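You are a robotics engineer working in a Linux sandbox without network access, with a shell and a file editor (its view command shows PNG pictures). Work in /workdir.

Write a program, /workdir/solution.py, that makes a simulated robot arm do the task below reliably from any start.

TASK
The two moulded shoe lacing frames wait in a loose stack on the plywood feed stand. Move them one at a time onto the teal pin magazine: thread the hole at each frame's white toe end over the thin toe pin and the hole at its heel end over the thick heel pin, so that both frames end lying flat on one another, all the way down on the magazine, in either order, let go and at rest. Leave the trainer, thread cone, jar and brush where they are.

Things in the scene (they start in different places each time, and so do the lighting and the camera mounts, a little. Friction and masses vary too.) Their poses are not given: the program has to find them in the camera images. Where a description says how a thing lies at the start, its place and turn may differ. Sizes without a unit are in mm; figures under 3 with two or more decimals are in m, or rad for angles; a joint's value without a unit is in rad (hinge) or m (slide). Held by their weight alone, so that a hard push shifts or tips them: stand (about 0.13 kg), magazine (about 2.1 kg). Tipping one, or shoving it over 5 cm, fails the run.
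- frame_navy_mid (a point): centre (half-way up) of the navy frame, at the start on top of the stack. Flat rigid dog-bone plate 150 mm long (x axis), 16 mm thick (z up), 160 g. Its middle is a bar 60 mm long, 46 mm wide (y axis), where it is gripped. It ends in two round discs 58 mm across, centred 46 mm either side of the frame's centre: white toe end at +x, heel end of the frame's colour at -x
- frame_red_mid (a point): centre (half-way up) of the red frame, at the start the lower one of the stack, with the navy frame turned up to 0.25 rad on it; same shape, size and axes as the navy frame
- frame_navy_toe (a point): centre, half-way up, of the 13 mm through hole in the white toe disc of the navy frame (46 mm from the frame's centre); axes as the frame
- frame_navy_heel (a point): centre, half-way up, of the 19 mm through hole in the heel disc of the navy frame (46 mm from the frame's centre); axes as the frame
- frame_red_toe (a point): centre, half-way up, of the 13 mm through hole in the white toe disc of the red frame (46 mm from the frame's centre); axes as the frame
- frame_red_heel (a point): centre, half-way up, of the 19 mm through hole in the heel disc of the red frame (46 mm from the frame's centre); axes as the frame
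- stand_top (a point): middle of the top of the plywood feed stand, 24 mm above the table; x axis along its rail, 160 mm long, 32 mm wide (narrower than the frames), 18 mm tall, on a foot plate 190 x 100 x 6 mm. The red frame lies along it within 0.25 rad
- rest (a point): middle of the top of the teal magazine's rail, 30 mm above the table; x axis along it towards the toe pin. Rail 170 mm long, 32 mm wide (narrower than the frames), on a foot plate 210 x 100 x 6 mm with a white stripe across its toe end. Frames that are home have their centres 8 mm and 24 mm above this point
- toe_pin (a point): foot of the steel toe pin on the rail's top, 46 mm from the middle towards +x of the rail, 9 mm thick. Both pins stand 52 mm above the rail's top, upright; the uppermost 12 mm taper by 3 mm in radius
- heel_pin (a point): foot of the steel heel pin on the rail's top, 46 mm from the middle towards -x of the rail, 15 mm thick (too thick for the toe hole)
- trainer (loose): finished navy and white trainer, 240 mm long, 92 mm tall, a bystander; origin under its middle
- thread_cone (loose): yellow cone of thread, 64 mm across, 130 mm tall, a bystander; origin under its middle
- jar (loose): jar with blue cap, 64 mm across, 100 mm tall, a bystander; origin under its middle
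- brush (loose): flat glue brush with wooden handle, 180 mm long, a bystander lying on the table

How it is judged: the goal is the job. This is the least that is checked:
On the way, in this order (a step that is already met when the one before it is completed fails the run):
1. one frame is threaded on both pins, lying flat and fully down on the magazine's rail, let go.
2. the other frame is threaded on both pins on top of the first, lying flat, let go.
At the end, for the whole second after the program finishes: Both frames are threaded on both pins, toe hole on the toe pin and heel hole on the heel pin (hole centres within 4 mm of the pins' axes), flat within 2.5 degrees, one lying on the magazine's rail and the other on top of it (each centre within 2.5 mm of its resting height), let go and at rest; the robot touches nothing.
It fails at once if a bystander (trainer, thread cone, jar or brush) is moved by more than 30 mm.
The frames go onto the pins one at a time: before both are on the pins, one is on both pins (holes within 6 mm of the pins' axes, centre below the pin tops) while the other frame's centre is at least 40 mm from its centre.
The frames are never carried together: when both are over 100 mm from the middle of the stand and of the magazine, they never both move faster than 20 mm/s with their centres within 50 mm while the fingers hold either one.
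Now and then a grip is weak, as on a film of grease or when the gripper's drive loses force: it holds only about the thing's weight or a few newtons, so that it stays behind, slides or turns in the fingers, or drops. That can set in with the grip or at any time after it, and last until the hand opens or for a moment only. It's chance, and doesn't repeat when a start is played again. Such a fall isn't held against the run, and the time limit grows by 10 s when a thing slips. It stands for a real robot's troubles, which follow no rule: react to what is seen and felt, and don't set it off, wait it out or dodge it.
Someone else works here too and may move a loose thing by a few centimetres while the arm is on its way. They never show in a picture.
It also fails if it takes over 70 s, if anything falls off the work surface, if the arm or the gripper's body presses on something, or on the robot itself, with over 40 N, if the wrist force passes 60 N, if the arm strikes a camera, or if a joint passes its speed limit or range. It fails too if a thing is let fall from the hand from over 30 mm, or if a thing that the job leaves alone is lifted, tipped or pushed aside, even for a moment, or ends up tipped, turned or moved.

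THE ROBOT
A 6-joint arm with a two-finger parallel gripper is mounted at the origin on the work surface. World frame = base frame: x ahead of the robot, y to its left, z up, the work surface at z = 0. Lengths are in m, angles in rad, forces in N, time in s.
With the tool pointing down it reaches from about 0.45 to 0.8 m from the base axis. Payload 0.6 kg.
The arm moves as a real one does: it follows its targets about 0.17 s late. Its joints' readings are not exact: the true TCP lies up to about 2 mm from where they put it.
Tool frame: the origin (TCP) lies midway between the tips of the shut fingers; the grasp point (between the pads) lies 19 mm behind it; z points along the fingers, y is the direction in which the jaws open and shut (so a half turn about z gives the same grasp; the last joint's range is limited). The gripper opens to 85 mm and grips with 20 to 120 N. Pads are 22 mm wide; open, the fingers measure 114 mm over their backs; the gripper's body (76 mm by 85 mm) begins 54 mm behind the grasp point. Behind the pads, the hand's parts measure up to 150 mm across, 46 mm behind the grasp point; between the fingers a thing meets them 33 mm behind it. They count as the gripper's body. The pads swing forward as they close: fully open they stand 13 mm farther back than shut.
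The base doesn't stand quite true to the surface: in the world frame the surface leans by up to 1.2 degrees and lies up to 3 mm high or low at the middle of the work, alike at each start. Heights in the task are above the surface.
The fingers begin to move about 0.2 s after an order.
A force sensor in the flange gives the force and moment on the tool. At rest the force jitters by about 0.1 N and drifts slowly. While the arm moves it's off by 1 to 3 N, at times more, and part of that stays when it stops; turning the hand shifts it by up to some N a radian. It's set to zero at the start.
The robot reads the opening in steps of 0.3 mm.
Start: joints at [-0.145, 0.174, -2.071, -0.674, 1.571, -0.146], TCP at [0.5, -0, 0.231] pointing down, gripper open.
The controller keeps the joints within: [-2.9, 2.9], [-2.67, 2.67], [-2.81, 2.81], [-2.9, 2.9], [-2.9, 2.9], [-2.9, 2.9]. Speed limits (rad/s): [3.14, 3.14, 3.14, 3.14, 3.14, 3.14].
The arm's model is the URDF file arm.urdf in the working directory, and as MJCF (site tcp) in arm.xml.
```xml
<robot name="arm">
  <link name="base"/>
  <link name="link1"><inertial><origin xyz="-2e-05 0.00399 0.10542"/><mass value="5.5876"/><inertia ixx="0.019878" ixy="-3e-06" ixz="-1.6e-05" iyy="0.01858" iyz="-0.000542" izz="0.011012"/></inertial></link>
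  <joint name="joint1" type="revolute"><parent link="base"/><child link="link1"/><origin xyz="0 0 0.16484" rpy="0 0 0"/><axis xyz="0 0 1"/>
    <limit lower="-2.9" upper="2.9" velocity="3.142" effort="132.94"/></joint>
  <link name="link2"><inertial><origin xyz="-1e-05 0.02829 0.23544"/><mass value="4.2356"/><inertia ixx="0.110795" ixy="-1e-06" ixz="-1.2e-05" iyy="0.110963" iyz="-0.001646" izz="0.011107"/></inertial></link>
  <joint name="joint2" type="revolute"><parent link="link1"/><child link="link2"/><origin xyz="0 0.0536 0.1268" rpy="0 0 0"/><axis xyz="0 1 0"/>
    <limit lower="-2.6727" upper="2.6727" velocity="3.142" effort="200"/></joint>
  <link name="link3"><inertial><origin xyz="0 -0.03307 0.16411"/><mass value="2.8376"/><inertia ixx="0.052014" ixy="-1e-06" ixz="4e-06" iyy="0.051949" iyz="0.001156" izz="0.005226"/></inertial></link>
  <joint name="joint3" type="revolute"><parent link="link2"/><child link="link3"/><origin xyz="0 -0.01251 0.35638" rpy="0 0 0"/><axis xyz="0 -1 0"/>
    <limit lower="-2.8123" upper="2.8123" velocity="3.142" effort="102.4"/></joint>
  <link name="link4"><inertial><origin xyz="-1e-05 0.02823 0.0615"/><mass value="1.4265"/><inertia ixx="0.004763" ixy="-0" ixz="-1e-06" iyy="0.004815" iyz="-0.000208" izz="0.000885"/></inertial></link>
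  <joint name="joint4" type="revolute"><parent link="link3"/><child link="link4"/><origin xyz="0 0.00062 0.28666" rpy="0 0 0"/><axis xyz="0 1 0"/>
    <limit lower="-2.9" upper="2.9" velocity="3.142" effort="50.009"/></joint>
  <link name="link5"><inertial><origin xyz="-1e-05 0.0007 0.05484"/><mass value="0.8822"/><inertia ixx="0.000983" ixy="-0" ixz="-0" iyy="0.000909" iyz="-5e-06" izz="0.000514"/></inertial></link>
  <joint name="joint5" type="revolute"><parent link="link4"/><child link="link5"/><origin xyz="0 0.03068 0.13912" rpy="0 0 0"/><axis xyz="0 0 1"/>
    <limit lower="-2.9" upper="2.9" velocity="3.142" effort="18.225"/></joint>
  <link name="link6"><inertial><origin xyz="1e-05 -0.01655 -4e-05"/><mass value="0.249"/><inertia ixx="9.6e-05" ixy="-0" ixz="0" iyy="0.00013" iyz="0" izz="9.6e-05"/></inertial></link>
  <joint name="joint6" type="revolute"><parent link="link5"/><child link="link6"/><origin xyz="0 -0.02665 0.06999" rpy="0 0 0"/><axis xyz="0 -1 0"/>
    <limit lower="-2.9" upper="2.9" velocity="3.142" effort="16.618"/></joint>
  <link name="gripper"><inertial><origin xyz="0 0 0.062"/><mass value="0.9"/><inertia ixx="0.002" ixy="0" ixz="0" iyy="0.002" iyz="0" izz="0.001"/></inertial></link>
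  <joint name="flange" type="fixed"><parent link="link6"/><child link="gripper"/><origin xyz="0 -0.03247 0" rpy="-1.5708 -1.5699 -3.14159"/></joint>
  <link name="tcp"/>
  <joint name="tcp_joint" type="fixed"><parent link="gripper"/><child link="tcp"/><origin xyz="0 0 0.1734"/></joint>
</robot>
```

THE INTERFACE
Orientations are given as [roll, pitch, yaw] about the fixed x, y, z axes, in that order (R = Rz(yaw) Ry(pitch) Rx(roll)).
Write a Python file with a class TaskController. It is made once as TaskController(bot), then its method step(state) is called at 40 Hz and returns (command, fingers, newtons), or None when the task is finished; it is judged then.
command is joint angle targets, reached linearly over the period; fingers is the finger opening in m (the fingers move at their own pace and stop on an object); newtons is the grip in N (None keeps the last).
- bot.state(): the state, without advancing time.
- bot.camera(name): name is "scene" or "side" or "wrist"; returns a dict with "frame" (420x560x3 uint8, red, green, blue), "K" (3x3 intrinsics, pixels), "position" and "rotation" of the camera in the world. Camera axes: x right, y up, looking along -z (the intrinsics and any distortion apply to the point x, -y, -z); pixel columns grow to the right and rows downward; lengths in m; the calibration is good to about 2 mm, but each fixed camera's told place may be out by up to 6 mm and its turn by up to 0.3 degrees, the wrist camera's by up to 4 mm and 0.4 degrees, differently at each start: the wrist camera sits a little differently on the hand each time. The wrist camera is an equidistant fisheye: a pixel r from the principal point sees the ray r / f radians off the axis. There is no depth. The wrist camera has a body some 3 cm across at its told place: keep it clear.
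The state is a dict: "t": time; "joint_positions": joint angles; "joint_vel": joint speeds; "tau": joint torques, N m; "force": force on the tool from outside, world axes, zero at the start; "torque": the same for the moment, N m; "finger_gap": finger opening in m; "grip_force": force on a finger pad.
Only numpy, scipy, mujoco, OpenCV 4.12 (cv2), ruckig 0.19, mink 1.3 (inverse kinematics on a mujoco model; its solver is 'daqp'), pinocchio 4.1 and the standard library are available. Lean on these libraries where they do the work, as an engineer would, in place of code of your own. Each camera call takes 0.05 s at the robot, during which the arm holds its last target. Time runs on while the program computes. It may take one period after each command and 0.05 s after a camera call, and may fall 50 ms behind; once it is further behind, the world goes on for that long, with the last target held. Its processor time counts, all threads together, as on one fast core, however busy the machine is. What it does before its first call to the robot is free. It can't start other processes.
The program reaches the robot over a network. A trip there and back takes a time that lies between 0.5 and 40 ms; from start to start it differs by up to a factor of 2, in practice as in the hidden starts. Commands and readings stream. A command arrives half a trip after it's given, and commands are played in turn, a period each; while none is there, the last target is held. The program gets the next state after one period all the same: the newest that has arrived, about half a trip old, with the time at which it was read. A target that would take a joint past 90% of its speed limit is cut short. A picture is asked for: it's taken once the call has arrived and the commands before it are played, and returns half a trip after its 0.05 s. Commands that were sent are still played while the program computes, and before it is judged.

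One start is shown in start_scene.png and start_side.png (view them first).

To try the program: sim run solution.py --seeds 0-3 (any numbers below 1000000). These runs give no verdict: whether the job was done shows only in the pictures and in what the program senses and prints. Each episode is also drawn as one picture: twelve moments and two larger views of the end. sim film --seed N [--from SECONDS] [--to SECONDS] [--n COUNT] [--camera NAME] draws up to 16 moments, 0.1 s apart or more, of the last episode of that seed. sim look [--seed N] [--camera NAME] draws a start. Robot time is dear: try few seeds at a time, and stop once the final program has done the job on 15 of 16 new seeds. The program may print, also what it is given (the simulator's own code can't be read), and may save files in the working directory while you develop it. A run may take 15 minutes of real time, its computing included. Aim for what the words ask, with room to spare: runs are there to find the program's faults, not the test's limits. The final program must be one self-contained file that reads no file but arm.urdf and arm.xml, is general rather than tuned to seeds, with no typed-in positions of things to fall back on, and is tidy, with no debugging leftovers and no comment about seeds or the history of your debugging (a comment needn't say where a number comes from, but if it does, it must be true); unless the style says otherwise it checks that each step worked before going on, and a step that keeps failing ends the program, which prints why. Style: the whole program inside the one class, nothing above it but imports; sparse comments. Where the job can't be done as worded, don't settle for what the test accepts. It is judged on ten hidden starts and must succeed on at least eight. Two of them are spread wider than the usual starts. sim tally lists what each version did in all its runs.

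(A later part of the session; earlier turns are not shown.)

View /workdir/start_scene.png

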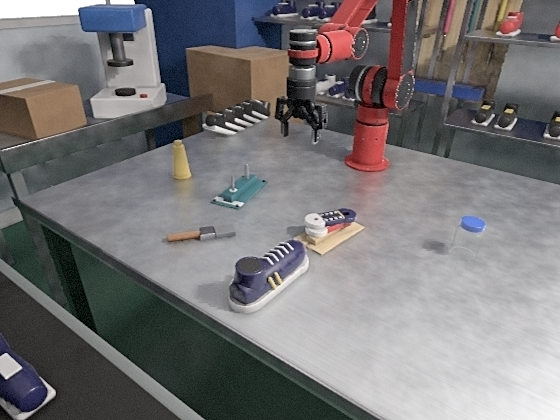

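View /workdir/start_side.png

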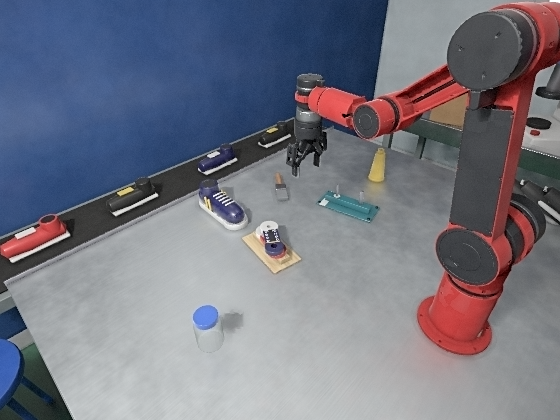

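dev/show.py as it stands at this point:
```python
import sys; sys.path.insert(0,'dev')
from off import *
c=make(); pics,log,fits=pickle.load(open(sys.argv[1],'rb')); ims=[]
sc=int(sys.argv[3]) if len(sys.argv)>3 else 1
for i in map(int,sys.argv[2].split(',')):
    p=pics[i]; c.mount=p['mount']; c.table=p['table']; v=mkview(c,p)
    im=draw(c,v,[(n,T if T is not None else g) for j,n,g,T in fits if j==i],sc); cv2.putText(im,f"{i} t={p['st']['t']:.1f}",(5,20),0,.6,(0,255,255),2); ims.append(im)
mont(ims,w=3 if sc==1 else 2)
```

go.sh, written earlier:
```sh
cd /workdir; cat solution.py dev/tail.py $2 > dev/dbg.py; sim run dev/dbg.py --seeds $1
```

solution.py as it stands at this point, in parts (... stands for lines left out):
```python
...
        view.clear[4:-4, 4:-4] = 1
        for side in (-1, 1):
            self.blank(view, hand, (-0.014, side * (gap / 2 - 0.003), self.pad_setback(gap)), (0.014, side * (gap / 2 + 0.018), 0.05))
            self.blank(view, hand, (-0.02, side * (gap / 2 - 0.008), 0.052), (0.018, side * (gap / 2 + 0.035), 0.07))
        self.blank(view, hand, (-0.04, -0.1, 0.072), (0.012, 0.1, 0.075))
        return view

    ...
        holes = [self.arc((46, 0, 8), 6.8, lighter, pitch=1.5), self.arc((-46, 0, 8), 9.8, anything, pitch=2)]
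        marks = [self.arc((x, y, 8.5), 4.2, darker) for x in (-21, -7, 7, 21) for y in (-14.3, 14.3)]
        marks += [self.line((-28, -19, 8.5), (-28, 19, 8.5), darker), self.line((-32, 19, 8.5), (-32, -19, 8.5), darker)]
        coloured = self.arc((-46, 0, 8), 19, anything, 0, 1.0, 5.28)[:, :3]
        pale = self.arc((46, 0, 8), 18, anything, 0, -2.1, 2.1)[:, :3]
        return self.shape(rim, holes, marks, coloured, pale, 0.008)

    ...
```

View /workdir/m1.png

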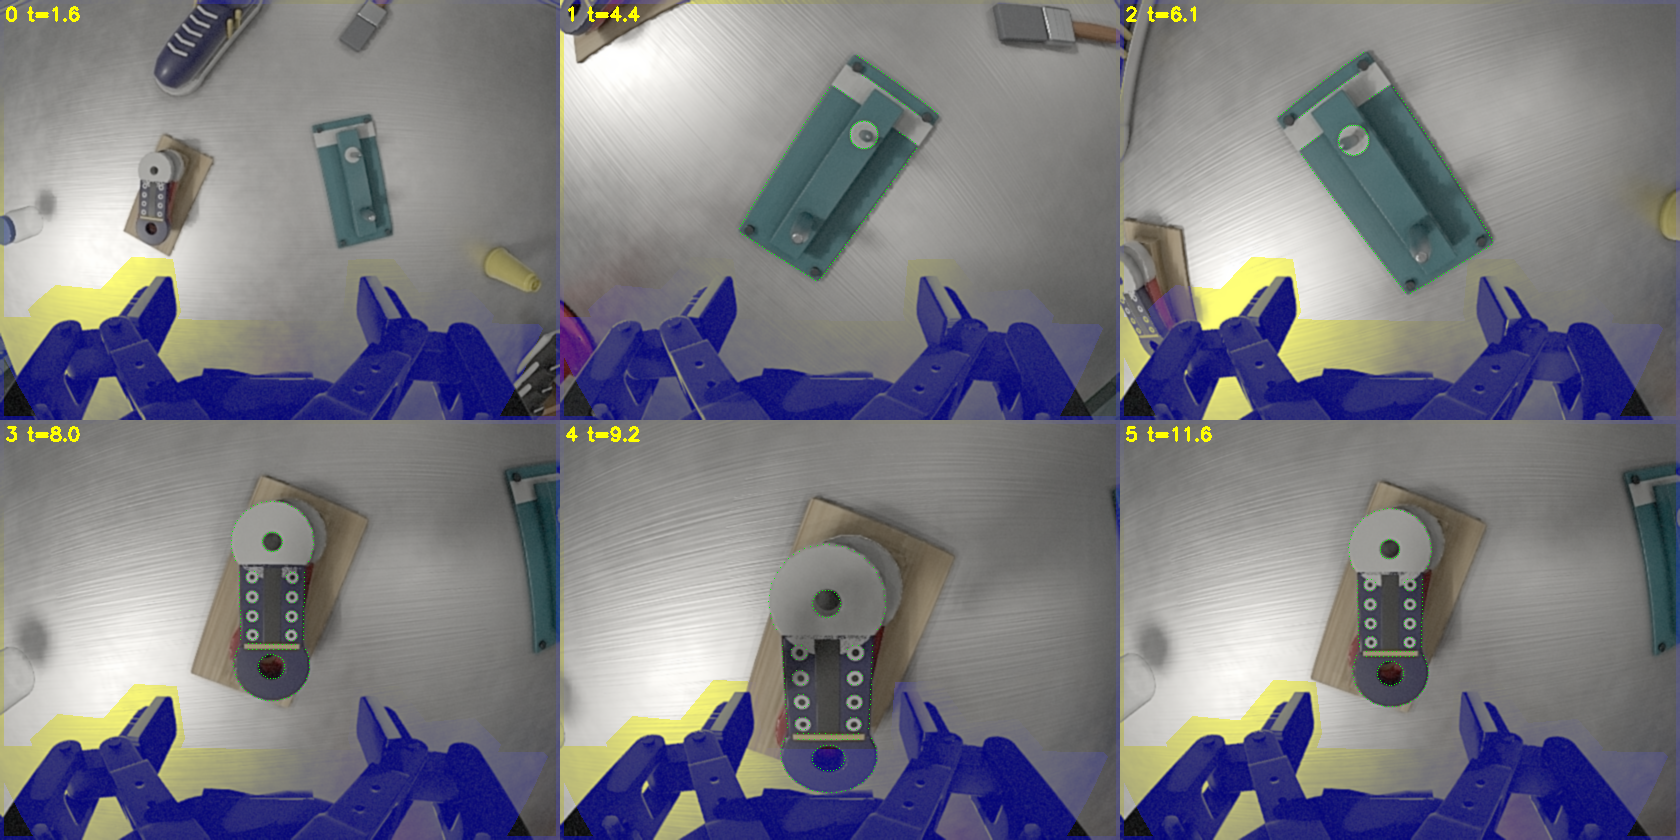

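```bash
cd /workdir; python - <<'E'
s=open('solution.py').read()
def rep(a,b):
    global s
    assert s.count(a)==1,a
    s=s.replace(a,b)
rep("self.blank(view, hand, (-0.04, -0.1, 0.072), (0.012, 0.1, 0.075))","self.blank(view, hand, (-0.04, -0.03, 0.072), (0.01, 0.03, 0.075))")
rep("(0.018, side * (gap / 2 + 0.035), 0.07))","(0.018, side * (gap / 2 + 0.04), 0.07))")
rep("        coloured = self.arc((-46, 0, 8), 19, anything, 0, 1.0, 5.28)[:, :3]\n",
"""        coloured = np.vstack([self.arc((-46, 0, 8), 19, anything, 0, 1.0, 5.28)[:, :3],
                              [(x, y, 0.008) for x in (-0.014, 0) for y in (-0.019, -0.01, 0.01, 0.019)]])
""")
open('solution.py','w').write(s)
E
sh dev/go.sh 0
```

```text
seed 0: ran (39.24 s, 1.67 s of it while the program computed)
  peaks (forces smoothed over 0.04 s; joint_speed as a share of its limit): {'wrist_N': 7.42, 'joint_speed': 0.57}
  printed:
    4.5 #1 magazine [519.2, -134.1, 30.8, -0.7, -0.4, 13.3] hand [25.0, -3.4, -139.8, -0.6, -0.3, -34.4] 1.0 0.01
    6.2 #2 magazine [517.1, -131.5, 30.7, -1.5, -0.6, 13.3] hand [21.8, 2.0, -114.6, -1.4, -0.6, 34.3] 1.0 0.02
       cal [519.9, -131.0, 28.3, -1.4, -0.6, 13.5] [-2.9, -2.8, 1.5, 0.1, 0.3, -0.1]
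    8.2 #3 navy [498.8, 189.6, 40.1, -1.2, -0.6, -6.8] hand [30.3, -1.2, -96.2, -0.1, 0.5, -0.5] 0.97 0.04
    9.4 #4 navy [499.4, 189.4, 41.9, -0.5, -0.8, -6.8] hand [0.4, -0.3, -22.1, 0.7, -0.2, -0.1] 0.95 0.02
    10.6 #5 navy [499.5, 189.4, 42.0, -0.8, -0.6, -6.8] hand [0.1, 0.0, 6.3, -0.3, 0.2, -0.0] 0.95 0.02
    11.9 #6 navy [499.3, 189.4, 56.0, -0.6, -0.6, -6.9] hand [-0.0, 0.0, 6.3, -0.1, 0.2, -0.1] 0.92 0.01
    14.2 #7 navy [490.3, -11.1, 147.0, -1.9, -0.9, 13.6] hand [0.2, 0.0, 6.6, -0.5, -0.3, 0.1] 0.91 0.02
    14.2 #7 magazine [520.7, -132.5, 27.5, -0.1, -0.5, 13.6] hand [0.2, -122.2, -115.9, 1.3, 0.1, 0.1] 0.98 0.02
       mag [520.5, -131.8, 28.4, -1.4, -0.6, 13.3] [[-0.3, 121.5, 121.7, -0.5, -0.3, 0.3]]
    15.6 #8 navy [519.5, -129.7, 100.7, -1.5, -0.7, 13.5] hand [0.2, 0.1, 6.6, -0.6, -0.3, 0.2] 0.89 0.02
    22.0 #9 navy [521.0, -132.0, 35.9, -2.7, -0.6, 13.2] hand [24.2, 0.3, -107.3, -1.3, -0.0, -0.1] 0.87 0.02
    22.2 #10 magazine [520.7, -130.8, 27.3, -1.3, 0.2, 13.5] hand [23.8, 1.9, -116.1, 0.1, 0.8, 0.2] 1.0 0.01
       mag [520.0, -130.9, 28.3, -1.4, -0.6, 13.5] [[0.8, -1.4, 7.5, -1.3, -0.0, -0.2]]
    24.1 #11 red [503.7, 186.0, 24.1, -1.5, -0.5, -17.2] hand [29.8, -2.1, -112.5, -0.6, 0.8, -10.4] 0.98 0.05
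    25.4 #12 red [504.5, 185.9, 26.1, -0.3, -1.0, -17.3] hand [0.6, -0.2, -21.8, 1.1, -0.5, -0.1] 0.89 0.02
    26.6 #13 red [504.6, 185.9, 26.2, -0.5, -0.8, -17.4] hand [0.1, 0.1, 6.3, -0.1, 0.2, -0.1] 0.89 0.02
    27.9 #14 red [504.6, 185.9, 40.6, -0.1, -1.0, -17.4] hand [0.1, 0.1, 6.6, 0.2, 0.1, -0.1] 0.9 0.02
    30.2 #15 red [490.2, -10.9, 146.9, -1.7, -0.5, 13.5] hand [0.1, 0.1, 6.4, -0.3, 0.1, 0.0] 0.92 0.02
    30.2 #15 magazine [520.9, -134.0, 23.3, 1.3, -1.6, 13.7] hand [-0.1, -123.8, -120.1, 2.7, -1.0, 0.2] 0.8 0.42
       mag [520.5, -132.0, 28.4, -1.4, -0.6, 13.4] [[-0.1, 121.9, 121.5, -0.3, 0.1, 0.1]]
    32.0 #16 red [519.4, -130.0, 100.6, -1.5, -0.7, 13.7] hand [0.0, 0.1, 6.3, -0.4, 0.0, 0.2] 0.85 0.02
    37.7 #17 red [520.7, -131.4, 51.7, -1.2, -0.2, 13.4] hand [24.4, 0.5, -91.3, 0.1, 0.4, -0.0] 0.97 0.02
    37.9 #18 magazine [520.5, -130.9, 27.0, -1.2, -0.1, 13.5] hand [24.0, 1.7, -116.1, 0.1, 0.5, 0.1] 1.0 0.01
       mag [519.9, -130.9, 28.3, -1.4, -0.6, 13.5] [[0.9, -1.2, 23.4, 0.2, 0.4, -0.1]]
    Both frames are home.
    data/r_4.pkl
seed 0 drawn, picture: /workdir/pics/film_5_0.png
1 run
```

View /workdir/pics/film_5_0.png

```bash
cd /workdir; python dev/show.py data/r_4.pkl 5,7,8,9,15,16 2
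cat > dev/lg.py <<'E'
import sys,pickle,numpy as np
np.set_printoptions(precision=1,suppress=True,linewidth=190,floatmode='fixed')
pics,log,fits=pickle.load(open(sys.argv[1],'rb')); a,b=map(float,sys.argv[2:4]); k=int(sys.argv[4]) if len(sys.argv)>4 else 2
for st,tg,h,o in [l for l in log if a<=l[0]['t']<=b][::k]:
    print(f"{st['t']:.2f}",tg[:3]*1e3,h[:3]*1e3,'F',st['force'],'M',st['torque']*100,f"gap {st['finger_gap']*1e3:.1f} {st['grip_force']:.1f} {o}")
E
python dev/lg.py data/r_4.pkl 9.4 12.2 3; python dev/lg.py data/r_4.pkl 15.6 21.5 2
```

View /workdir/m1.png

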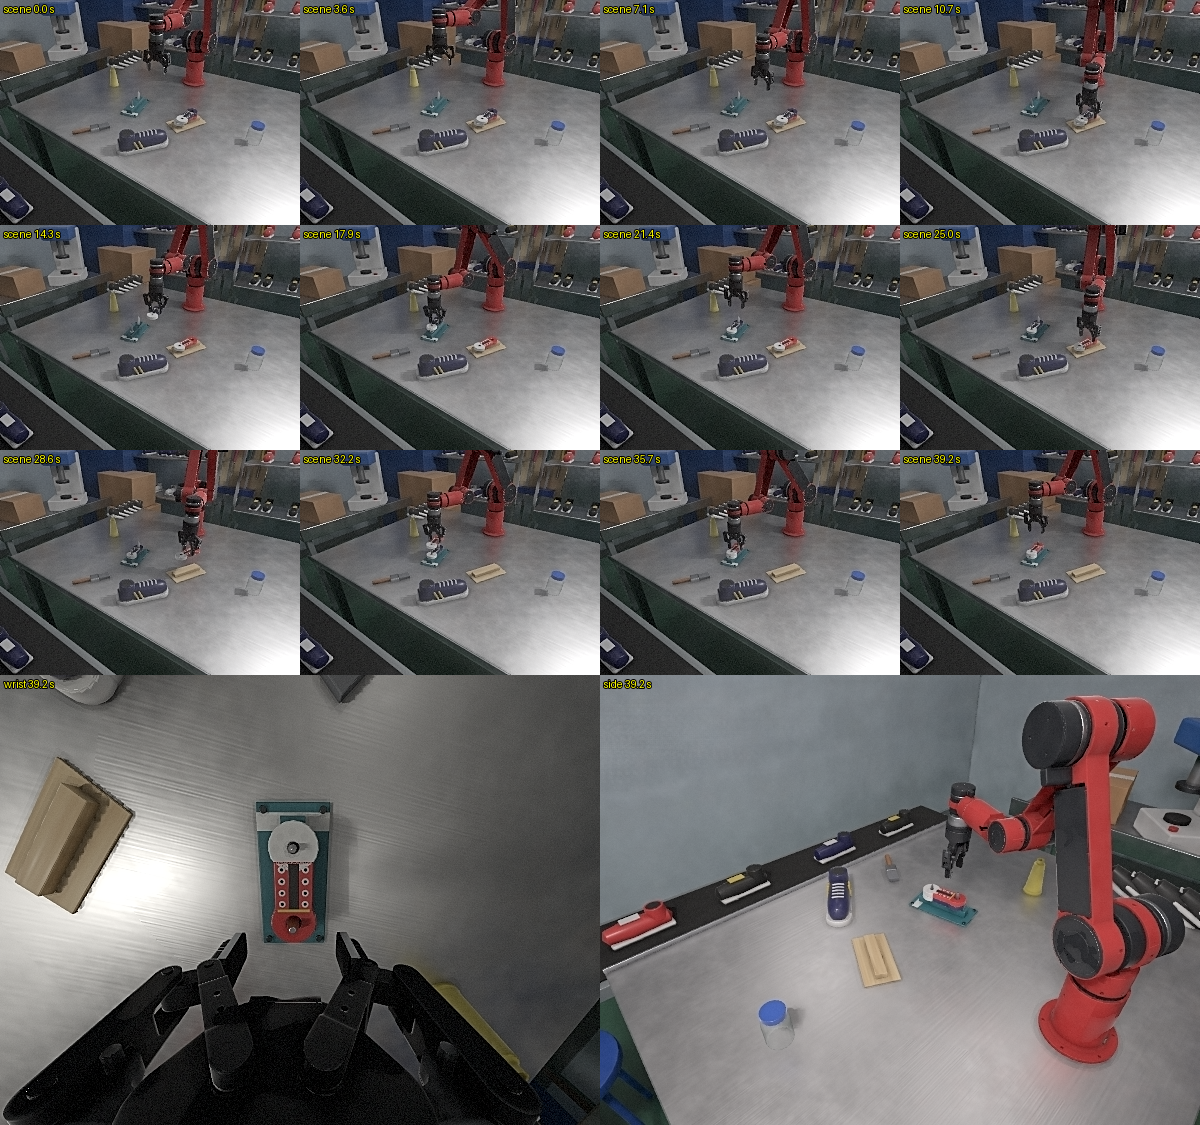

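```text
9.41 [498.7 190.1  63.3] [498.8 190.2  63.7] F [0.2 0.0 0.1] M [1.9 0.5 0.2] gap 69.9 0.0 0.07
9.48 [498.7 190.1  62.1] [498.8 190.2  63.6] F [ 0.5 -0.2 -0.0] M [ 1.2  1.4 -0.6] gap 69.9 0.0 0.07
9.56 [498.8 190.0  59.5] [498.8 190.2  63.5] F [0.5 0.1 0.1] M [ 1.0  1.4 -0.3] gap 69.9 0.0 0.07
9.63 [498.9 189.9  56.9] [499.1 190.3  62.9] F [ 0.7 -0.1  0.2] M [ 1.4  1.1 -0.6] gap 69.9 0.0 0.07
9.71 [498.9 189.9  54.2] [499.3 190.2  61.2] F [ 0.4 -0.3 -0.3] M [ 0.6 -0.1 -0.3] gap 69.9 0.0 0.07
9.78 [499.0 189.8  51.6] [499.4 190.1  58.9] F [ 0.4 -0.4 -0.0] M [ 0.6  0.1 -1.6] gap 69.9 0.0 0.07
9.86 [499.1 189.7  49.0] [499.6 190.1  56.4] F [-0.0 -0.1  0.2] M [ 1.8 -1.1 -0.2] gap 69.9 0.0 0.07
9.93 [499.2 189.7  46.4] [499.4 189.9  53.7] F [-0.1  0.1 -0.0] M [ 0.3  0.6 -0.8] gap 69.9 0.0 0.07
10.01 [499.2 189.6  43.7] [499.3 189.8  51.0] F [ 0.1  0.1 -0.4] M [0.8 1.8 0.5] gap 69.9 0.0 0.07
10.08 [499.3 189.5  41.1] [499.3 189.8  48.4] F [0.8 0.6 0.1] M [ 3.2 -1.5  0.1] gap 69.9 0.0 0.07
10.16 [499.4 189.4  38.5] [499.4 189.7  45.7] F [ 0.7  0.5 -0.0] M [ 2.0 -1.1 -1.3] gap 69.9 0.0 0.07
10.23 [499.4 189.4  36.0] [499.4 189.6  43.1] F [0.2 0.0 0.1] M [-0.0  1.1 -0.7] gap 69.9 0.0 0.07
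10.31 [499.5 189.4  35.1] [499.5 189.5  40.5] F [ 0.6 -0.6  0.0] M [ 1.1  0.0 -0.8] gap 69.9 0.0 0.07
10.38 [499.5 189.4  35.1] [499.4 189.4  37.9] F [ 0.3 -0.0 -0.1] M [1.4 0.1 0.3] gap 69.9 0.0 0.07
10.46 [499.5 189.4  35.1] [499.3 189.3  36.1] F [ 0.6  0.0 -0.2] M [ 1.7  0.7 -0.5] gap 69.9 0.0 0.07
10.61 [499.5 189.4  35.1] [499.5 189.4  35.4] F [ 0.4 -0.2 -0.0] M [1.2 0.1 0.1] gap 69.9 0.0 0.0
10.68 [499.5 189.4  35.1] [499.6 189.4  35.4] F [0.8 0.2 0.3] M [ 1.3 -0.2 -0.6] gap 69.9 0.0 0.0
10.76 [499.5 189.4  35.1] [499.6 189.4  35.3] F [ 0.4 -0.3  0.2] M [ 1.1  0.1 -0.7] gap 69.9 0.0 0.0
10.83 [499.5 189.4  35.1] [499.6 189.4  35.3] F [ 0.5 -0.1  0.3] M [ 1.3  1.3 -0.5] gap 69.9 0.0 0.0
10.91 [499.5 189.4  35.1] [499.6 189.4  35.3] F [1.0 0.1 0.3] M [ 1.7  0.6 -0.2] gap 60.7 0.0 0.0
10.98 [499.5 189.4  35.1] [499.5 189.4  35.2] F [0.9 0.1 0.1] M [ 0.9 -0.8 -0.3] gap 49.4 0.0 0.0
11.06 [499.5 189.4  35.1] [500.1 189.6  35.7] F [2.0 0.1 0.4] M [  5.1 -13.4  -0.4] gap 45.3 32.5 0.0
11.13 [499.5 189.4  35.1] [499.7 189.4  35.4] F [-0.6 -0.9  2.9] M [-12.3  24.0  -1.4] gap 45.3 33.1 0.0
11.21 [499.5 189.4  36.4] [499.7 189.4  35.4] F [-0.2 -0.2  1.2] M [-7.6 14.1 -1.4] gap 45.3 32.9 0.0
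11.28 [499.4 189.4  39.3] [499.7 189.4  35.4] F [-0.1 -0.5  1.4] M [-7.4 13.3 -0.2] gap 45.3 32.9 0.0
11.36 [499.4 189.5  42.3] [499.4 189.3  35.4] F [ 0.7 -0.0 -0.9] M [ 1.7 -7.4 -0.2] gap 45.3 32.6 0.0
11.43 [499.3 189.6  45.3] [498.1 189.1  36.1] F [ 0.6  0.2 -2.9] M [ 0.4  3.1 -1.1] gap 45.3 32.5 0.0
11.51 [499.3 189.6  48.3] [498.3 189.1  39.0] F [ 0.7 -0.1 -2.9] M [ 0.9  1.7 -0.4] gap 45.3 32.5 0.0
11.58 [499.2 189.7  50.0] [499.1 189.3  42.6] F [ 0.7 -0.0 -2.3] M [ 1.4 -1.0 -0.3] gap 45.3 32.5 0.0
11.66 [499.2 189.7  50.1] [499.2 189.3  45.7] F [ 0.6 -0.5 -1.5] M [-0.5  1.3 -0.6] gap 45.3 32.5 0.0
11.73 [499.2 189.7  50.1] [499.5 189.4  48.3] F [ 1.4 -0.5 -1.8] M [-1.0  0.7 -1.0] gap 45.3 32.5 0.0
11.81 [499.2 189.7  50.1] [499.5 189.4  49.4] F [ 0.7 -0.2 -2.0] M [ 0.1 -0.8 -0.5] gap 45.3 32.5 0.0
11.96 [499.2 189.7  50.3] [499.2 189.3  49.7] F [ 1.2 -0.2 -2.4] M [-0.5 -0.1 -1.7] gap 45.3 32.5 0.0
12.03 [499.2 189.7  52.7] [499.1 189.4  49.8] F [ 1.0 -0.4 -2.5] M [ 0.5 -0.6 -1.4] gap 45.3 32.5 0.0
12.11 [499.1 189.9  60.2] [499.0 189.5  49.9] F [ 1.1 -0.3 -2.4] M [ 0.5 -1.3 -0.7] gap 45.3 32.5 0.0
12.18 [498.9 190.2  73.3] [498.5 189.4  51.2] F [ 0.8 -0.0 -3.0] M [-0.7  0.4 -0.2] gap 45.3 32.5 0.0
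15.61 [ 519.2 -130.4   93.6] [ 519.3 -130.1   93.9] F [-1.8  0.1 -2.1] M [1.6 8.1 1.3] gap 45.3 32.5 0.0
15.66 [ 519.2 -130.5   92.5] [ 519.3 -130.2   93.9] F [-1.2  0.2 -2.4] M [1.6 7.3 1.3] gap 45.3 32.5 0.0
15.71 [ 519.3 -130.5   90.3] [ 519.3 -130.3   93.8] F [-1.2  0.6 -1.7] M [3.3 8.3 0.9] gap 45.3 32.5 0.0
15.76 [ 519.3 -130.6   88.2] [ 519.4 -130.3   93.7] F [-0.9  0.5 -1.6] M [2.8 7.5 2.1] gap 45.3 32.5 0.0
15.81 [ 519.3 -130.7   86.9] [ 519.6 -130.5   93.2] F [-1.6 -0.0 -1.5] M [2.7 7.0 1.8] gap 45.3 32.5 0.0
15.86 [ 519.3 -130.7   86.7] [ 519.7 -130.6   92.0] F [-1.6  0.4 -1.6] M [2.2 8.5 1.6] gap 45.3 32.5 0.0
15.91 [ 519.3 -130.7   86.7] [ 519.5 -130.6   90.3] F [-1.5  1.0 -2.1] M [2.9 7.8 0.4] gap 45.3 32.5 0.0
15.96 [ 519.3 -130.7   86.7] [ 519.3 -130.6   88.6] F [-1.5  0.4 -2.1] M [3.2 8.5 1.5] gap 45.3 32.5 0.0
16.01 [ 519.3 -130.7   86.7] [ 519.3 -130.6   87.7] F [-1.7  0.5 -1.6] M [3.3 7.2 0.5] gap 45.3 32.5 0.0
16.06 [ 519.3 -130.7   86.7] [ 519.5 -130.7   87.3] F [-1.1  0.1 -1.8] M [2.1 7.1 1.2] gap 45.3 32.5 0.0
16.11 [ 519.3 -130.7   86.2] [ 519.6 -130.8   87.2] F [-1.6  0.1 -1.9] M [1.8 6.7 1.4] gap 45.3 32.5 0.0
16.16 [ 519.3 -130.7   85.3] [ 519.7 -130.8   87.1] F [-1.5  0.6 -1.8] M [2.4 9.0 1.1] gap 45.3 32.5 0.0
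16.21 [ 519.4 -130.7   84.4] [ 519.8 -130.8   87.1] F [-1.8  0.1 -1.7] M [2.5 8.5 1.8] gap 45.3 32.5 0.0
16.26 [ 519.4 -130.7   83.5] [ 519.9 -130.9   86.9] F [-1.4  0.4 -1.4] M [1.7 6.0 1.9] gap 45.3 32.5 0.0
16.31 [ 519.4 -130.7   82.6] [ 519.9 -130.9   86.4] F [-1.7 -0.4 -1.3] M [2.1 7.3 1.5] gap 45.3 32.5 0.0
16.36 [ 519.4 -130.8   81.7] [ 519.7 -130.8   85.5] F [-1.4  0.0 -1.5] M [1.5 9.1 1.6] gap 45.3 32.5 0.0
16.41 [ 519.4 -130.8   80.8] [ 519.6 -130.8   84.6] F [-1.8 -0.0 -1.6] M [2.7 7.0 1.1] gap 45.3 32.5 0.0
16.46 [ 519.4 -130.8   79.9] [ 519.5 -130.8   83.6] F [-1.3 -0.1 -1.5] M [1.7 7.1 1.2] gap 45.3 32.5 0.0
16.51 [ 519.4 -130.8   79.0] [ 519.5 -130.8   82.8] F [-1.2  0.5 -1.7] M [2.4 6.1 2.3] gap 45.3 32.5 0.0
16.56 [ 519.5 -130.8   78.1] [ 519.5 -130.8   81.9] F [-1.5 -0.0 -1.8] M [1.7 6.0 1.7] gap 45.3 32.5 0.0
16.61 [ 519.5 -130.9   77.2] [ 519.5 -130.8   81.0] F [-1.2  0.4 -2.0] M [2.3 6.0 1.6] gap 45.3 32.5 0.0
16.66 [ 519.5 -130.9   76.3] [ 519.5 -130.8   80.1] F [-1.6  0.3 -1.5] M [2.3 8.0 2.4] gap 45.3 32.5 0.0
16.71 [ 519.5 -130.9   75.4] [ 519.5 -130.8   79.2] F [-1.4  0.7 -1.5] M [2.9 7.2 1.8] gap 45.3 32.5 0.0
16.76 [ 519.5 -130.9   74.5] [ 519.5 -130.9   78.3] F [-1.7  0.6 -1.7] M [1.9 6.6 1.3] gap 45.3 32.5 0.0
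16.81 [ 519.5 -130.9   73.6] [ 519.5 -130.9   77.4] F [-1.7  0.5 -1.8] M [1.4 6.5 2.5] gap 45.3 32.5 0.0
16.86 [ 519.6 -131.0   72.7] [ 519.5 -130.9   76.5] F [-1.2  0.1 -1.4] M [2.2 7.0 0.8] gap 45.3 32.5 0.0
16.91 [ 519.6 -131.0   71.8] [ 519.6 -130.9   75.6] F [-0.9 -0.2 -1.5] M [1.4 5.9 0.9] gap 45.3 32.5 0.0
16.96 [ 519.6 -131.0   70.9] [ 519.6 -130.9   74.7] F [-1.6 -0.3 -1.8] M [0.4 7.5 0.8] gap 45.3 32.5 0.0
17.01 [ 519.6 -131.0   70.0] [ 519.6 -131.0   73.8] F [-1.2 -0.4 -1.4] M [-0.7  7.5  1.3] gap 45.3 32.5 0.0
17.06 [ 519.6 -131.0   69.1] [ 519.6 -131.0   72.9] F [-1.2  0.3 -1.1] M [3.1 6.5 1.0] gap 45.3 32.5 0.0
17.11 [ 519.6 -131.1   68.3] [ 519.6 -131.0   72.0] F [-1.5  0.4 -0.8] M [1.2 7.5 1.5] gap 45.3 32.5 0.0
17.16 [ 519.6 -131.1   67.8] [ 519.6 -131.0   71.1] F [-1.8  0.3 -1.2] M [-0.1  7.5  2.0] gap 45.3 32.5 0.0
17.21 [ 519.6 -131.1   67.7] [ 519.6 -131.0   70.2] F [-1.3  0.2 -2.0] M [2.6 7.6 1.3] gap 45.3 32.5 0.0
17.26 [ 519.6 -131.1   67.6] [ 519.6 -131.0   69.3] F [-1.4  0.0 -1.6] M [0.9 7.5 0.9] gap 45.3 32.5 0.0
17.31 [ 519.7 -131.1   66.5] [ 519.5 -131.0   68.6] F [-1.9  0.0 -2.0] M [1.0 8.3 0.7] gap 45.3 32.5 0.0
17.36 [ 519.7 -131.1   64.8] [ 519.5 -131.0   68.1] F [-1.8 -0.3 -1.9] M [-0.0  8.0  2.0] gap 45.3 32.5 0.0
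17.41 [ 519.7 -131.2   63.1] [ 519.7 -131.1   67.9] F [-1.1 -0.1 -1.9] M [1.2 7.9 1.6] gap 45.3 32.5 0.0
17.46 [ 519.7 -131.2   61.3] [ 519.9 -131.2   67.4] F [-1.6 -0.1 -1.6] M [-1.2  7.1  2.0] gap 45.3 32.5 0.0
17.51 [ 519.8 -131.2   59.6] [ 519.9 -131.2   66.3] F [-1.4 -0.5 -1.9] M [-0.6  6.5  2.8] gap 45.3 32.5 0.0
17.56 [ 519.8 -131.3   57.8] [ 519.8 -131.2   64.7] F [-2.0  0.2 -2.5] M [1.1 8.4 1.3] gap 45.3 32.5 0.0
17.61 [ 519.8 -131.3   56.1] [ 519.7 -131.2   63.0] F [-1.8  1.0 -1.9] M [1.9 8.3 1.7] gap 45.3 32.5 0.0
17.66 [ 519.9 -131.3   54.3] [ 519.7 -131.2   61.3] F [-2.0  0.5 -1.6] M [0.6 7.4 2.9] gap 45.3 32.5 0.0
17.71 [ 519.9 -131.4   52.6] [ 519.6 -131.2   59.5] F [-2.1  0.2 -1.6] M [3.3 7.1 1.1] gap 45.3 32.5 0.0
17.76 [ 519.9 -131.4   50.8] [ 519.6 -131.2   57.8] F [-1.9  0.4 -1.6] M [3.4 7.0 1.9] gap 45.3 32.5 0.0
17.81 [ 519.9 -131.5   49.1] [ 519.5 -131.2   56.0] F [-1.5  0.3 -1.6] M [2.1 8.0 1.3] gap 45.3 32.5 0.0
17.86 [ 520.0 -131.5   47.3] [ 519.4 -131.2   54.2] F [-1.2  0.7 -2.1] M [2.7 7.0 1.2] gap 45.3 32.5 0.0
17.91 [ 520.0 -131.5   45.6] [ 519.4 -131.2   52.4] F [-1.5  0.4 -2.0] M [1.5 6.6 0.7] gap 45.3 32.5 0.0
17.96 [ 520.0 -131.6   43.8] [ 519.5 -131.2   50.7] F [-1.6  0.4 -1.3] M [1.3 6.9 0.9] gap 45.3 32.5 0.0
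18.01 [ 520.0 -131.6   42.1] [ 519.6 -131.3   49.0] F [-1.5  0.2 -1.4] M [2.1 7.0 1.0] gap 45.3 32.5 0.0
18.06 [ 520.1 -131.6   40.3] [ 519.8 -131.4   47.4] F [-1.4  0.2 -1.7] M [1.4 7.6 1.9] gap 45.3 32.5 0.0
18.11 [ 520.1 -131.7   38.6] [ 519.9 -131.5   45.7] F [-1.5  0.3 -1.7] M [1.5 7.7 1.8] gap 45.3 32.5 0.0
18.16 [ 520.1 -131.7   36.8] [ 520.0 -131.5   44.0] F [-1.6  0.1 -1.9] M [1.9 6.2 1.0] gap 45.3 32.5 0.0
18.21 [ 520.2 -131.8   35.3] [ 520.0 -131.6   42.2] F [-2.4 -0.0 -2.1] M [1.0 7.7 1.1] gap 45.3 32.5 0.0
18.26 [ 520.2 -131.8   34.8] [ 520.1 -131.6   40.5] F [-1.6 -0.1 -1.5] M [1.0 7.5 1.3] gap 45.3 32.5 0.0
18.31 [ 520.2 -131.8   34.7] [ 520.1 -131.7   38.8] F [-1.4 -0.4 -1.3] M [1.0 5.6 0.5] gap 45.3 32.5 0.0
18.36 [ 520.2 -131.8   34.4] [ 520.0 -131.7   37.2] F [-1.5 -0.0 -1.2] M [0.6 7.7 0.3] gap 45.3 32.5 0.0
18.41 [ 520.2 -131.8   33.9] [ 519.9 -131.6   36.0] F [-1.5 -0.0 -1.6] M [1.2 8.7 0.5] gap 45.3 32.5 0.0
18.46 [ 520.2 -131.8   33.4] [ 520.0 -131.7   35.3] F [-1.6  0.0 -1.6] M [2.7 7.3 0.3] gap 45.3 32.5 0.0
18.51 [ 520.2 -131.8   32.9] [ 520.2 -131.8   35.0] F [-1.6  0.3 -1.2] M [0.8 6.9 1.0] gap 45.3 32.5 0.0
18.56 [ 520.2 -131.8   32.4] [ 520.3 -131.8   34.6] F [-1.9  0.0 -1.0] M [1.6 6.8 1.6] gap 45.3 32.5 0.0
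18.61 [ 520.2 -131.8   31.9] [ 520.4 -131.8   34.1] F [-1.8 -0.0 -1.5] M [2.0 6.1 2.0] gap 45.3 32.5 0.0
18.66 [ 520.2 -131.8   31.4] [ 520.3 -131.8   33.6] F [-1.3  0.3 -2.2] M [3.1 8.1 2.0] gap 45.3 32.5 0.0
18.71 [ 520.2 -131.8   30.9] [ 520.3 -131.8   33.1] F [-1.6  0.4 -1.4] M [1.4 8.5 0.9] gap 45.3 32.5 0.0
18.76 [ 520.2 -131.9   30.4] [ 520.3 -131.8   32.5] F [-1.8  0.3 -1.6] M [1.7 7.6 2.2] gap 45.3 32.5 0.0
18.81 [ 520.2 -131.9   29.9] [ 520.3 -131.8   32.0] F [-1.2  0.5 -1.4] M [2.6 8.0 1.1] gap 45.3 32.5 0.0
18.86 [ 520.3 -131.9   29.4] [ 520.3 -131.8   31.5] F [-1.4  0.5 -1.5] M [1.7 7.1 1.7] gap 45.3 32.5 0.0
18.91 [ 520.3 -131.9   28.9] [ 520.3 -131.9   31.0] F [-0.9 -0.2 -1.7] M [0.8 6.2 0.2] gap 45.3 32.5 0.0
18.96 [ 520.3 -131.9   28.4] [ 520.5 -131.9   30.7] F [-1.5  0.1  0.2] M [7.3 4.6 1.9] gap 45.3 32.7 0.0
19.01 [ 520.3 -131.9   27.9] [ 521.0 -132.1   30.7] F [-2.3  0.2  1.8] M [13.0 18.2  2.1] gap 45.3 33.0 0.0
19.06 [ 521.5 -132.3   30.7] [ 521.5 -132.3   30.7] F [-2.8  0.3  4.8] M [19.4 31.1  2.4] gap 45.3 33.2 0.0
19.11 [ 521.5 -132.3   30.7] [ 521.9 -132.4   30.7] F [-3.1  0.6  7.3] M [27.0 44.1  2.4] gap 45.3 33.5 0.0
19.16 [ 521.5 -132.3   30.7] [ 522.1 -132.5   30.7] F [-3.4  1.1  7.5] M [30.2 50.6  3.3] gap 45.3 33.6 0.0
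19.21 [ 521.5 -132.3   30.7] [ 522.1 -132.5   30.8] F [-3.2  0.9  6.4] M [25.9 44.7  2.3] gap 45.3 33.5 0.0
19.26 [ 521.5 -132.3   30.7] [ 522.1 -132.5   30.8] F [-2.8  1.1  5.4] M [24.8 36.9  3.8] gap 45.3 33.3 0.0
19.31 [ 521.5 -132.3   30.7] [ 522.1 -132.5   30.8] F [-1.9  0.7  3.8] M [17.4 22.2  3.3] gap 45.3 33.2 0.0
19.36 [ 521.5 -132.3   30.7] [ 522.1 -132.5   30.8] F [-1.8  0.5  2.3] M [12.4  9.6  4.4] gap 45.3 33.0 0.0
19.41 [ 521.5 -132.3   30.7] [ 522.1 -132.5   30.8] F [-1.2  0.5  2.3] M [7.8 2.1 2.0] gap 45.3 33.0 0.0
19.46 [ 521.5 -132.3   30.7] [ 522.1 -132.5   30.8] F [-1.0  0.4  2.1] M [ 7.9 -1.3  1.6] gap 45.3 32.9 0.07
19.51 [ 521.5 -132.3   30.7] [ 522.0 -132.5   30.8] F [-0.8  0.0  1.7] M [ 5.1 -2.2  0.8] gap 45.3 32.9 0.07
19.56 [ 521.5 -132.3   30.7] [ 521.9 -132.5   30.8] F [-0.5  0.2  1.8] M [ 4.5 -2.2  0.4] gap 45.3 32.9 0.07
19.61 [ 521.5 -132.3   30.7] [ 521.9 -132.5   30.8] F [-0.7  0.5  1.2] M [ 4.8 -2.4  0.1] gap 45.3 32.9 0.07
19.66 [ 521.5 -132.3   30.7] [ 521.8 -132.5   30.8] F [-1.0  0.7  1.4] M [ 4.2 -0.5  0.4] gap 45.3 32.8 0.07
19.71 [ 521.5 -132.3   30.7] [ 521.6 -132.4   30.6] F [-1.5  0.2  0.2] M [0.6 6.9 1.8] gap 47.7 0.0 0.07
19.76 [ 521.5 -132.3   30.7] [ 521.1 -132.2   30.1] F [-1.6  0.5 -0.6] M [4.0 8.5 1.0] gap 54.8 0.0 0.07
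19.81 [ 521.5 -132.3   30.7] [ 521.1 -132.2   30.2] F [-1.0  0.3 -0.2] M [1.6 6.2 1.2] gap 61.9 0.0 0.07
19.86 [ 521.5 -132.3   30.8] [ 521.2 -132.3   30.4] F [-1.3  0.2  0.4] M [1.3 6.3 1.8] gap 69.0 0.0 0.07
19.91 [ 521.4 -132.3   31.3] [ 521.2 -132.2   30.4] F [-1.5  0.2 -0.3] M [2.6 7.0 1.6] gap 69.9 0.0 0.07
19.96 [ 521.4 -132.2   33.3] [ 521.2 -132.2   30.4] F [-1.5  0.4  0.1] M [3.5 7.8 1.6] gap 69.9 0.0 0.07
20.01 [ 521.4 -132.2   37.3] [ 521.2 -132.3   30.6] F [-1.7  0.4 -0.5] M [2.3 7.5 1.6] gap 69.9 0.0 0.07
20.06 [ 521.3 -132.1   42.5] [ 521.1 -132.2   30.9] F [-1.0  0.2 -0.5] M [2.1 5.3 1.1] gap 69.9 0.0 0.07
20.11 [ 521.2 -132.0   47.8] [ 520.8 -132.1   32.0] F [-0.9 -0.3 -0.9] M [2.5 7.0 0.7] gap 69.9 0.0 0.07
20.16 [ 521.2 -132.0   52.2] [ 520.6 -132.0   34.3] F [-1.2 -0.4 -1.1] M [0.9 7.5 0.6] gap 69.9 0.0 0.07
20.21 [ 521.1 -131.9   54.8] [ 520.7 -132.0   38.2] F [-2.0  0.2 -0.9] M [1.2 7.4 1.4] gap 69.9 0.0 0.07
20.26 [ 521.1 -131.9   55.7] [ 521.2 -132.2   42.9] F [-1.1  0.2 -0.4] M [0.7 7.2 1.3] gap 69.9 0.0 0.07
20.31 [ 521.1 -131.9   55.7] [ 521.7 -132.4   47.6] F [-1.4  0.7 -0.4] M [0.7 7.8 2.7] gap 69.9 0.0 0.07
20.36 [ 521.1 -131.9   55.9] [ 522.0 -132.5   51.4] F [-2.0 -0.0 -0.2] M [-0.4  7.6  1.3] gap 69.9 0.0 0.07
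20.41 [ 520.8 -132.0   57.1] [ 522.0 -132.5   53.8] F [-1.6  0.6  0.1] M [0.9 6.6 1.2] gap 69.9 0.0 0.07
20.46 [ 519.9 -132.1   60.2] [ 521.7 -132.4   54.8] F [-1.2  0.2 -0.5] M [0.2 6.3 0.5] gap 69.9 0.0 0.07
20.51 [ 518.2 -132.4   65.8] [ 521.1 -132.2   55.2] F [-1.1  0.2 -1.0] M [1.4 5.4 1.4] gap 69.9 0.0 0.07
20.56 [ 515.9 -132.7   74.0] [ 520.3 -131.9   55.8] F [-0.9  0.1 -1.1] M [1.0 5.9 1.0] gap 69.9 0.0 0.07
20.61 [ 513.0 -133.2   84.3] [ 519.4 -131.5   57.6] F [-0.7  0.4 -1.6] M [3.6 4.6 0.8] gap 69.9 0.0 0.07
20.66 [ 509.6 -133.7   95.9] [ 518.0 -131.5   61.3] F [-0.9  0.1 -2.2] M [3.2 3.6 0.7] gap 69.9 0.0 0.07
20.71 [ 506.2 -134.2  107.8] [ 516.4 -131.7   67.1] F [-0.9  0.4 -2.5] M [3.1 5.5 1.5] gap 69.9 0.0 0.07
20.76 [ 503.0 -134.7  119.0] [ 514.4 -132.0   75.0] F [-1.7  0.1 -2.5] M [2.6 7.0 1.2] gap 69.9 0.0 0.07
20.81 [ 500.3 -135.1  128.5] [ 511.9 -132.5   84.6] F [-2.4 -0.3 -1.0] M [1.8 7.0 2.0] gap 69.9 0.0 0.07
20.86 [ 498.3 -135.4  135.6] [ 509.4 -133.1   95.4] F [-1.2 -0.4 -0.5] M [0.9 7.4 0.8] gap 69.9 0.0 0.07
20.91 [ 496.9 -135.6  140.2] [ 506.9 -133.7  106.4] F [-1.4 -0.2 -1.3] M [0.6 7.5 1.6] gap 69.9 0.0 0.07
20.96 [ 496.3 -135.7  142.4] [ 504.5 -134.3  116.8] F [-1.0 -0.4  0.5] M [3.1 6.8 0.7] gap 69.9 0.0 0.07
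21.01 [ 496.1 -135.8  143.1] [ 502.4 -134.8  125.8] F [-2.3  0.5 -0.0] M [2.4 8.7 1.0] gap 69.9 0.0 0.07
21.06 [ 496.1 -135.8  143.1] [ 500.6 -135.1  132.7] F [-1.9 -0.5  0.4] M [1.8 9.6 1.0] gap 69.9 0.0 0.07
21.11 [ 496.1 -135.8  143.1] [ 499.1 -135.2  137.5] F [-0.9  0.1  0.9] M [1.6 8.9 0.5] gap 69.9 0.0 0.07
21.16 [ 496.1 -135.8  143.1] [ 498.0 -135.3  140.2] F [-1.3  0.0  0.2] M [1.6 8.8 1.3] gap 69.9 0.0 0.07
21.21 [ 496.1 -135.8  143.1] [ 497.1 -135.3  141.4] F [-1.5  0.0  0.2] M [3.6 8.5 0.6] gap 69.9 0.0 0.07
21.26 [ 496.1 -135.8  143.1] [ 496.4 -135.3  141.7] F [-1.1  0.1 -0.3] M [2.7 7.7 1.6] gap 69.9 0.0 0.07
21.31 [ 496.1 -135.8  143.1] [ 496.0 -135.3  141.8] F [-1.8  0.4 -0.9] M [3.6 8.0 2.4] gap 69.9 0.0 0.07
21.36 [ 496.1 -135.8  143.1] [ 495.8 -135.3  141.9] F [-1.4  0.4 -0.1] M [3.2 7.0 1.7] gap 69.9 0.0 0.07
21.41 [ 496.1 -135.8  143.1] [ 495.7 -135.4  142.0] F [-1.7  0.9  0.1] M [2.3 6.8 1.3] gap 69.9 0.0 0.07
21.46 [ 496.1 -135.8  143.1] [ 495.6 -135.4  142.1] F [-1.4  0.9 -0.8] M [3.2 6.3 1.7] gap 69.9 0.0 0.07
```

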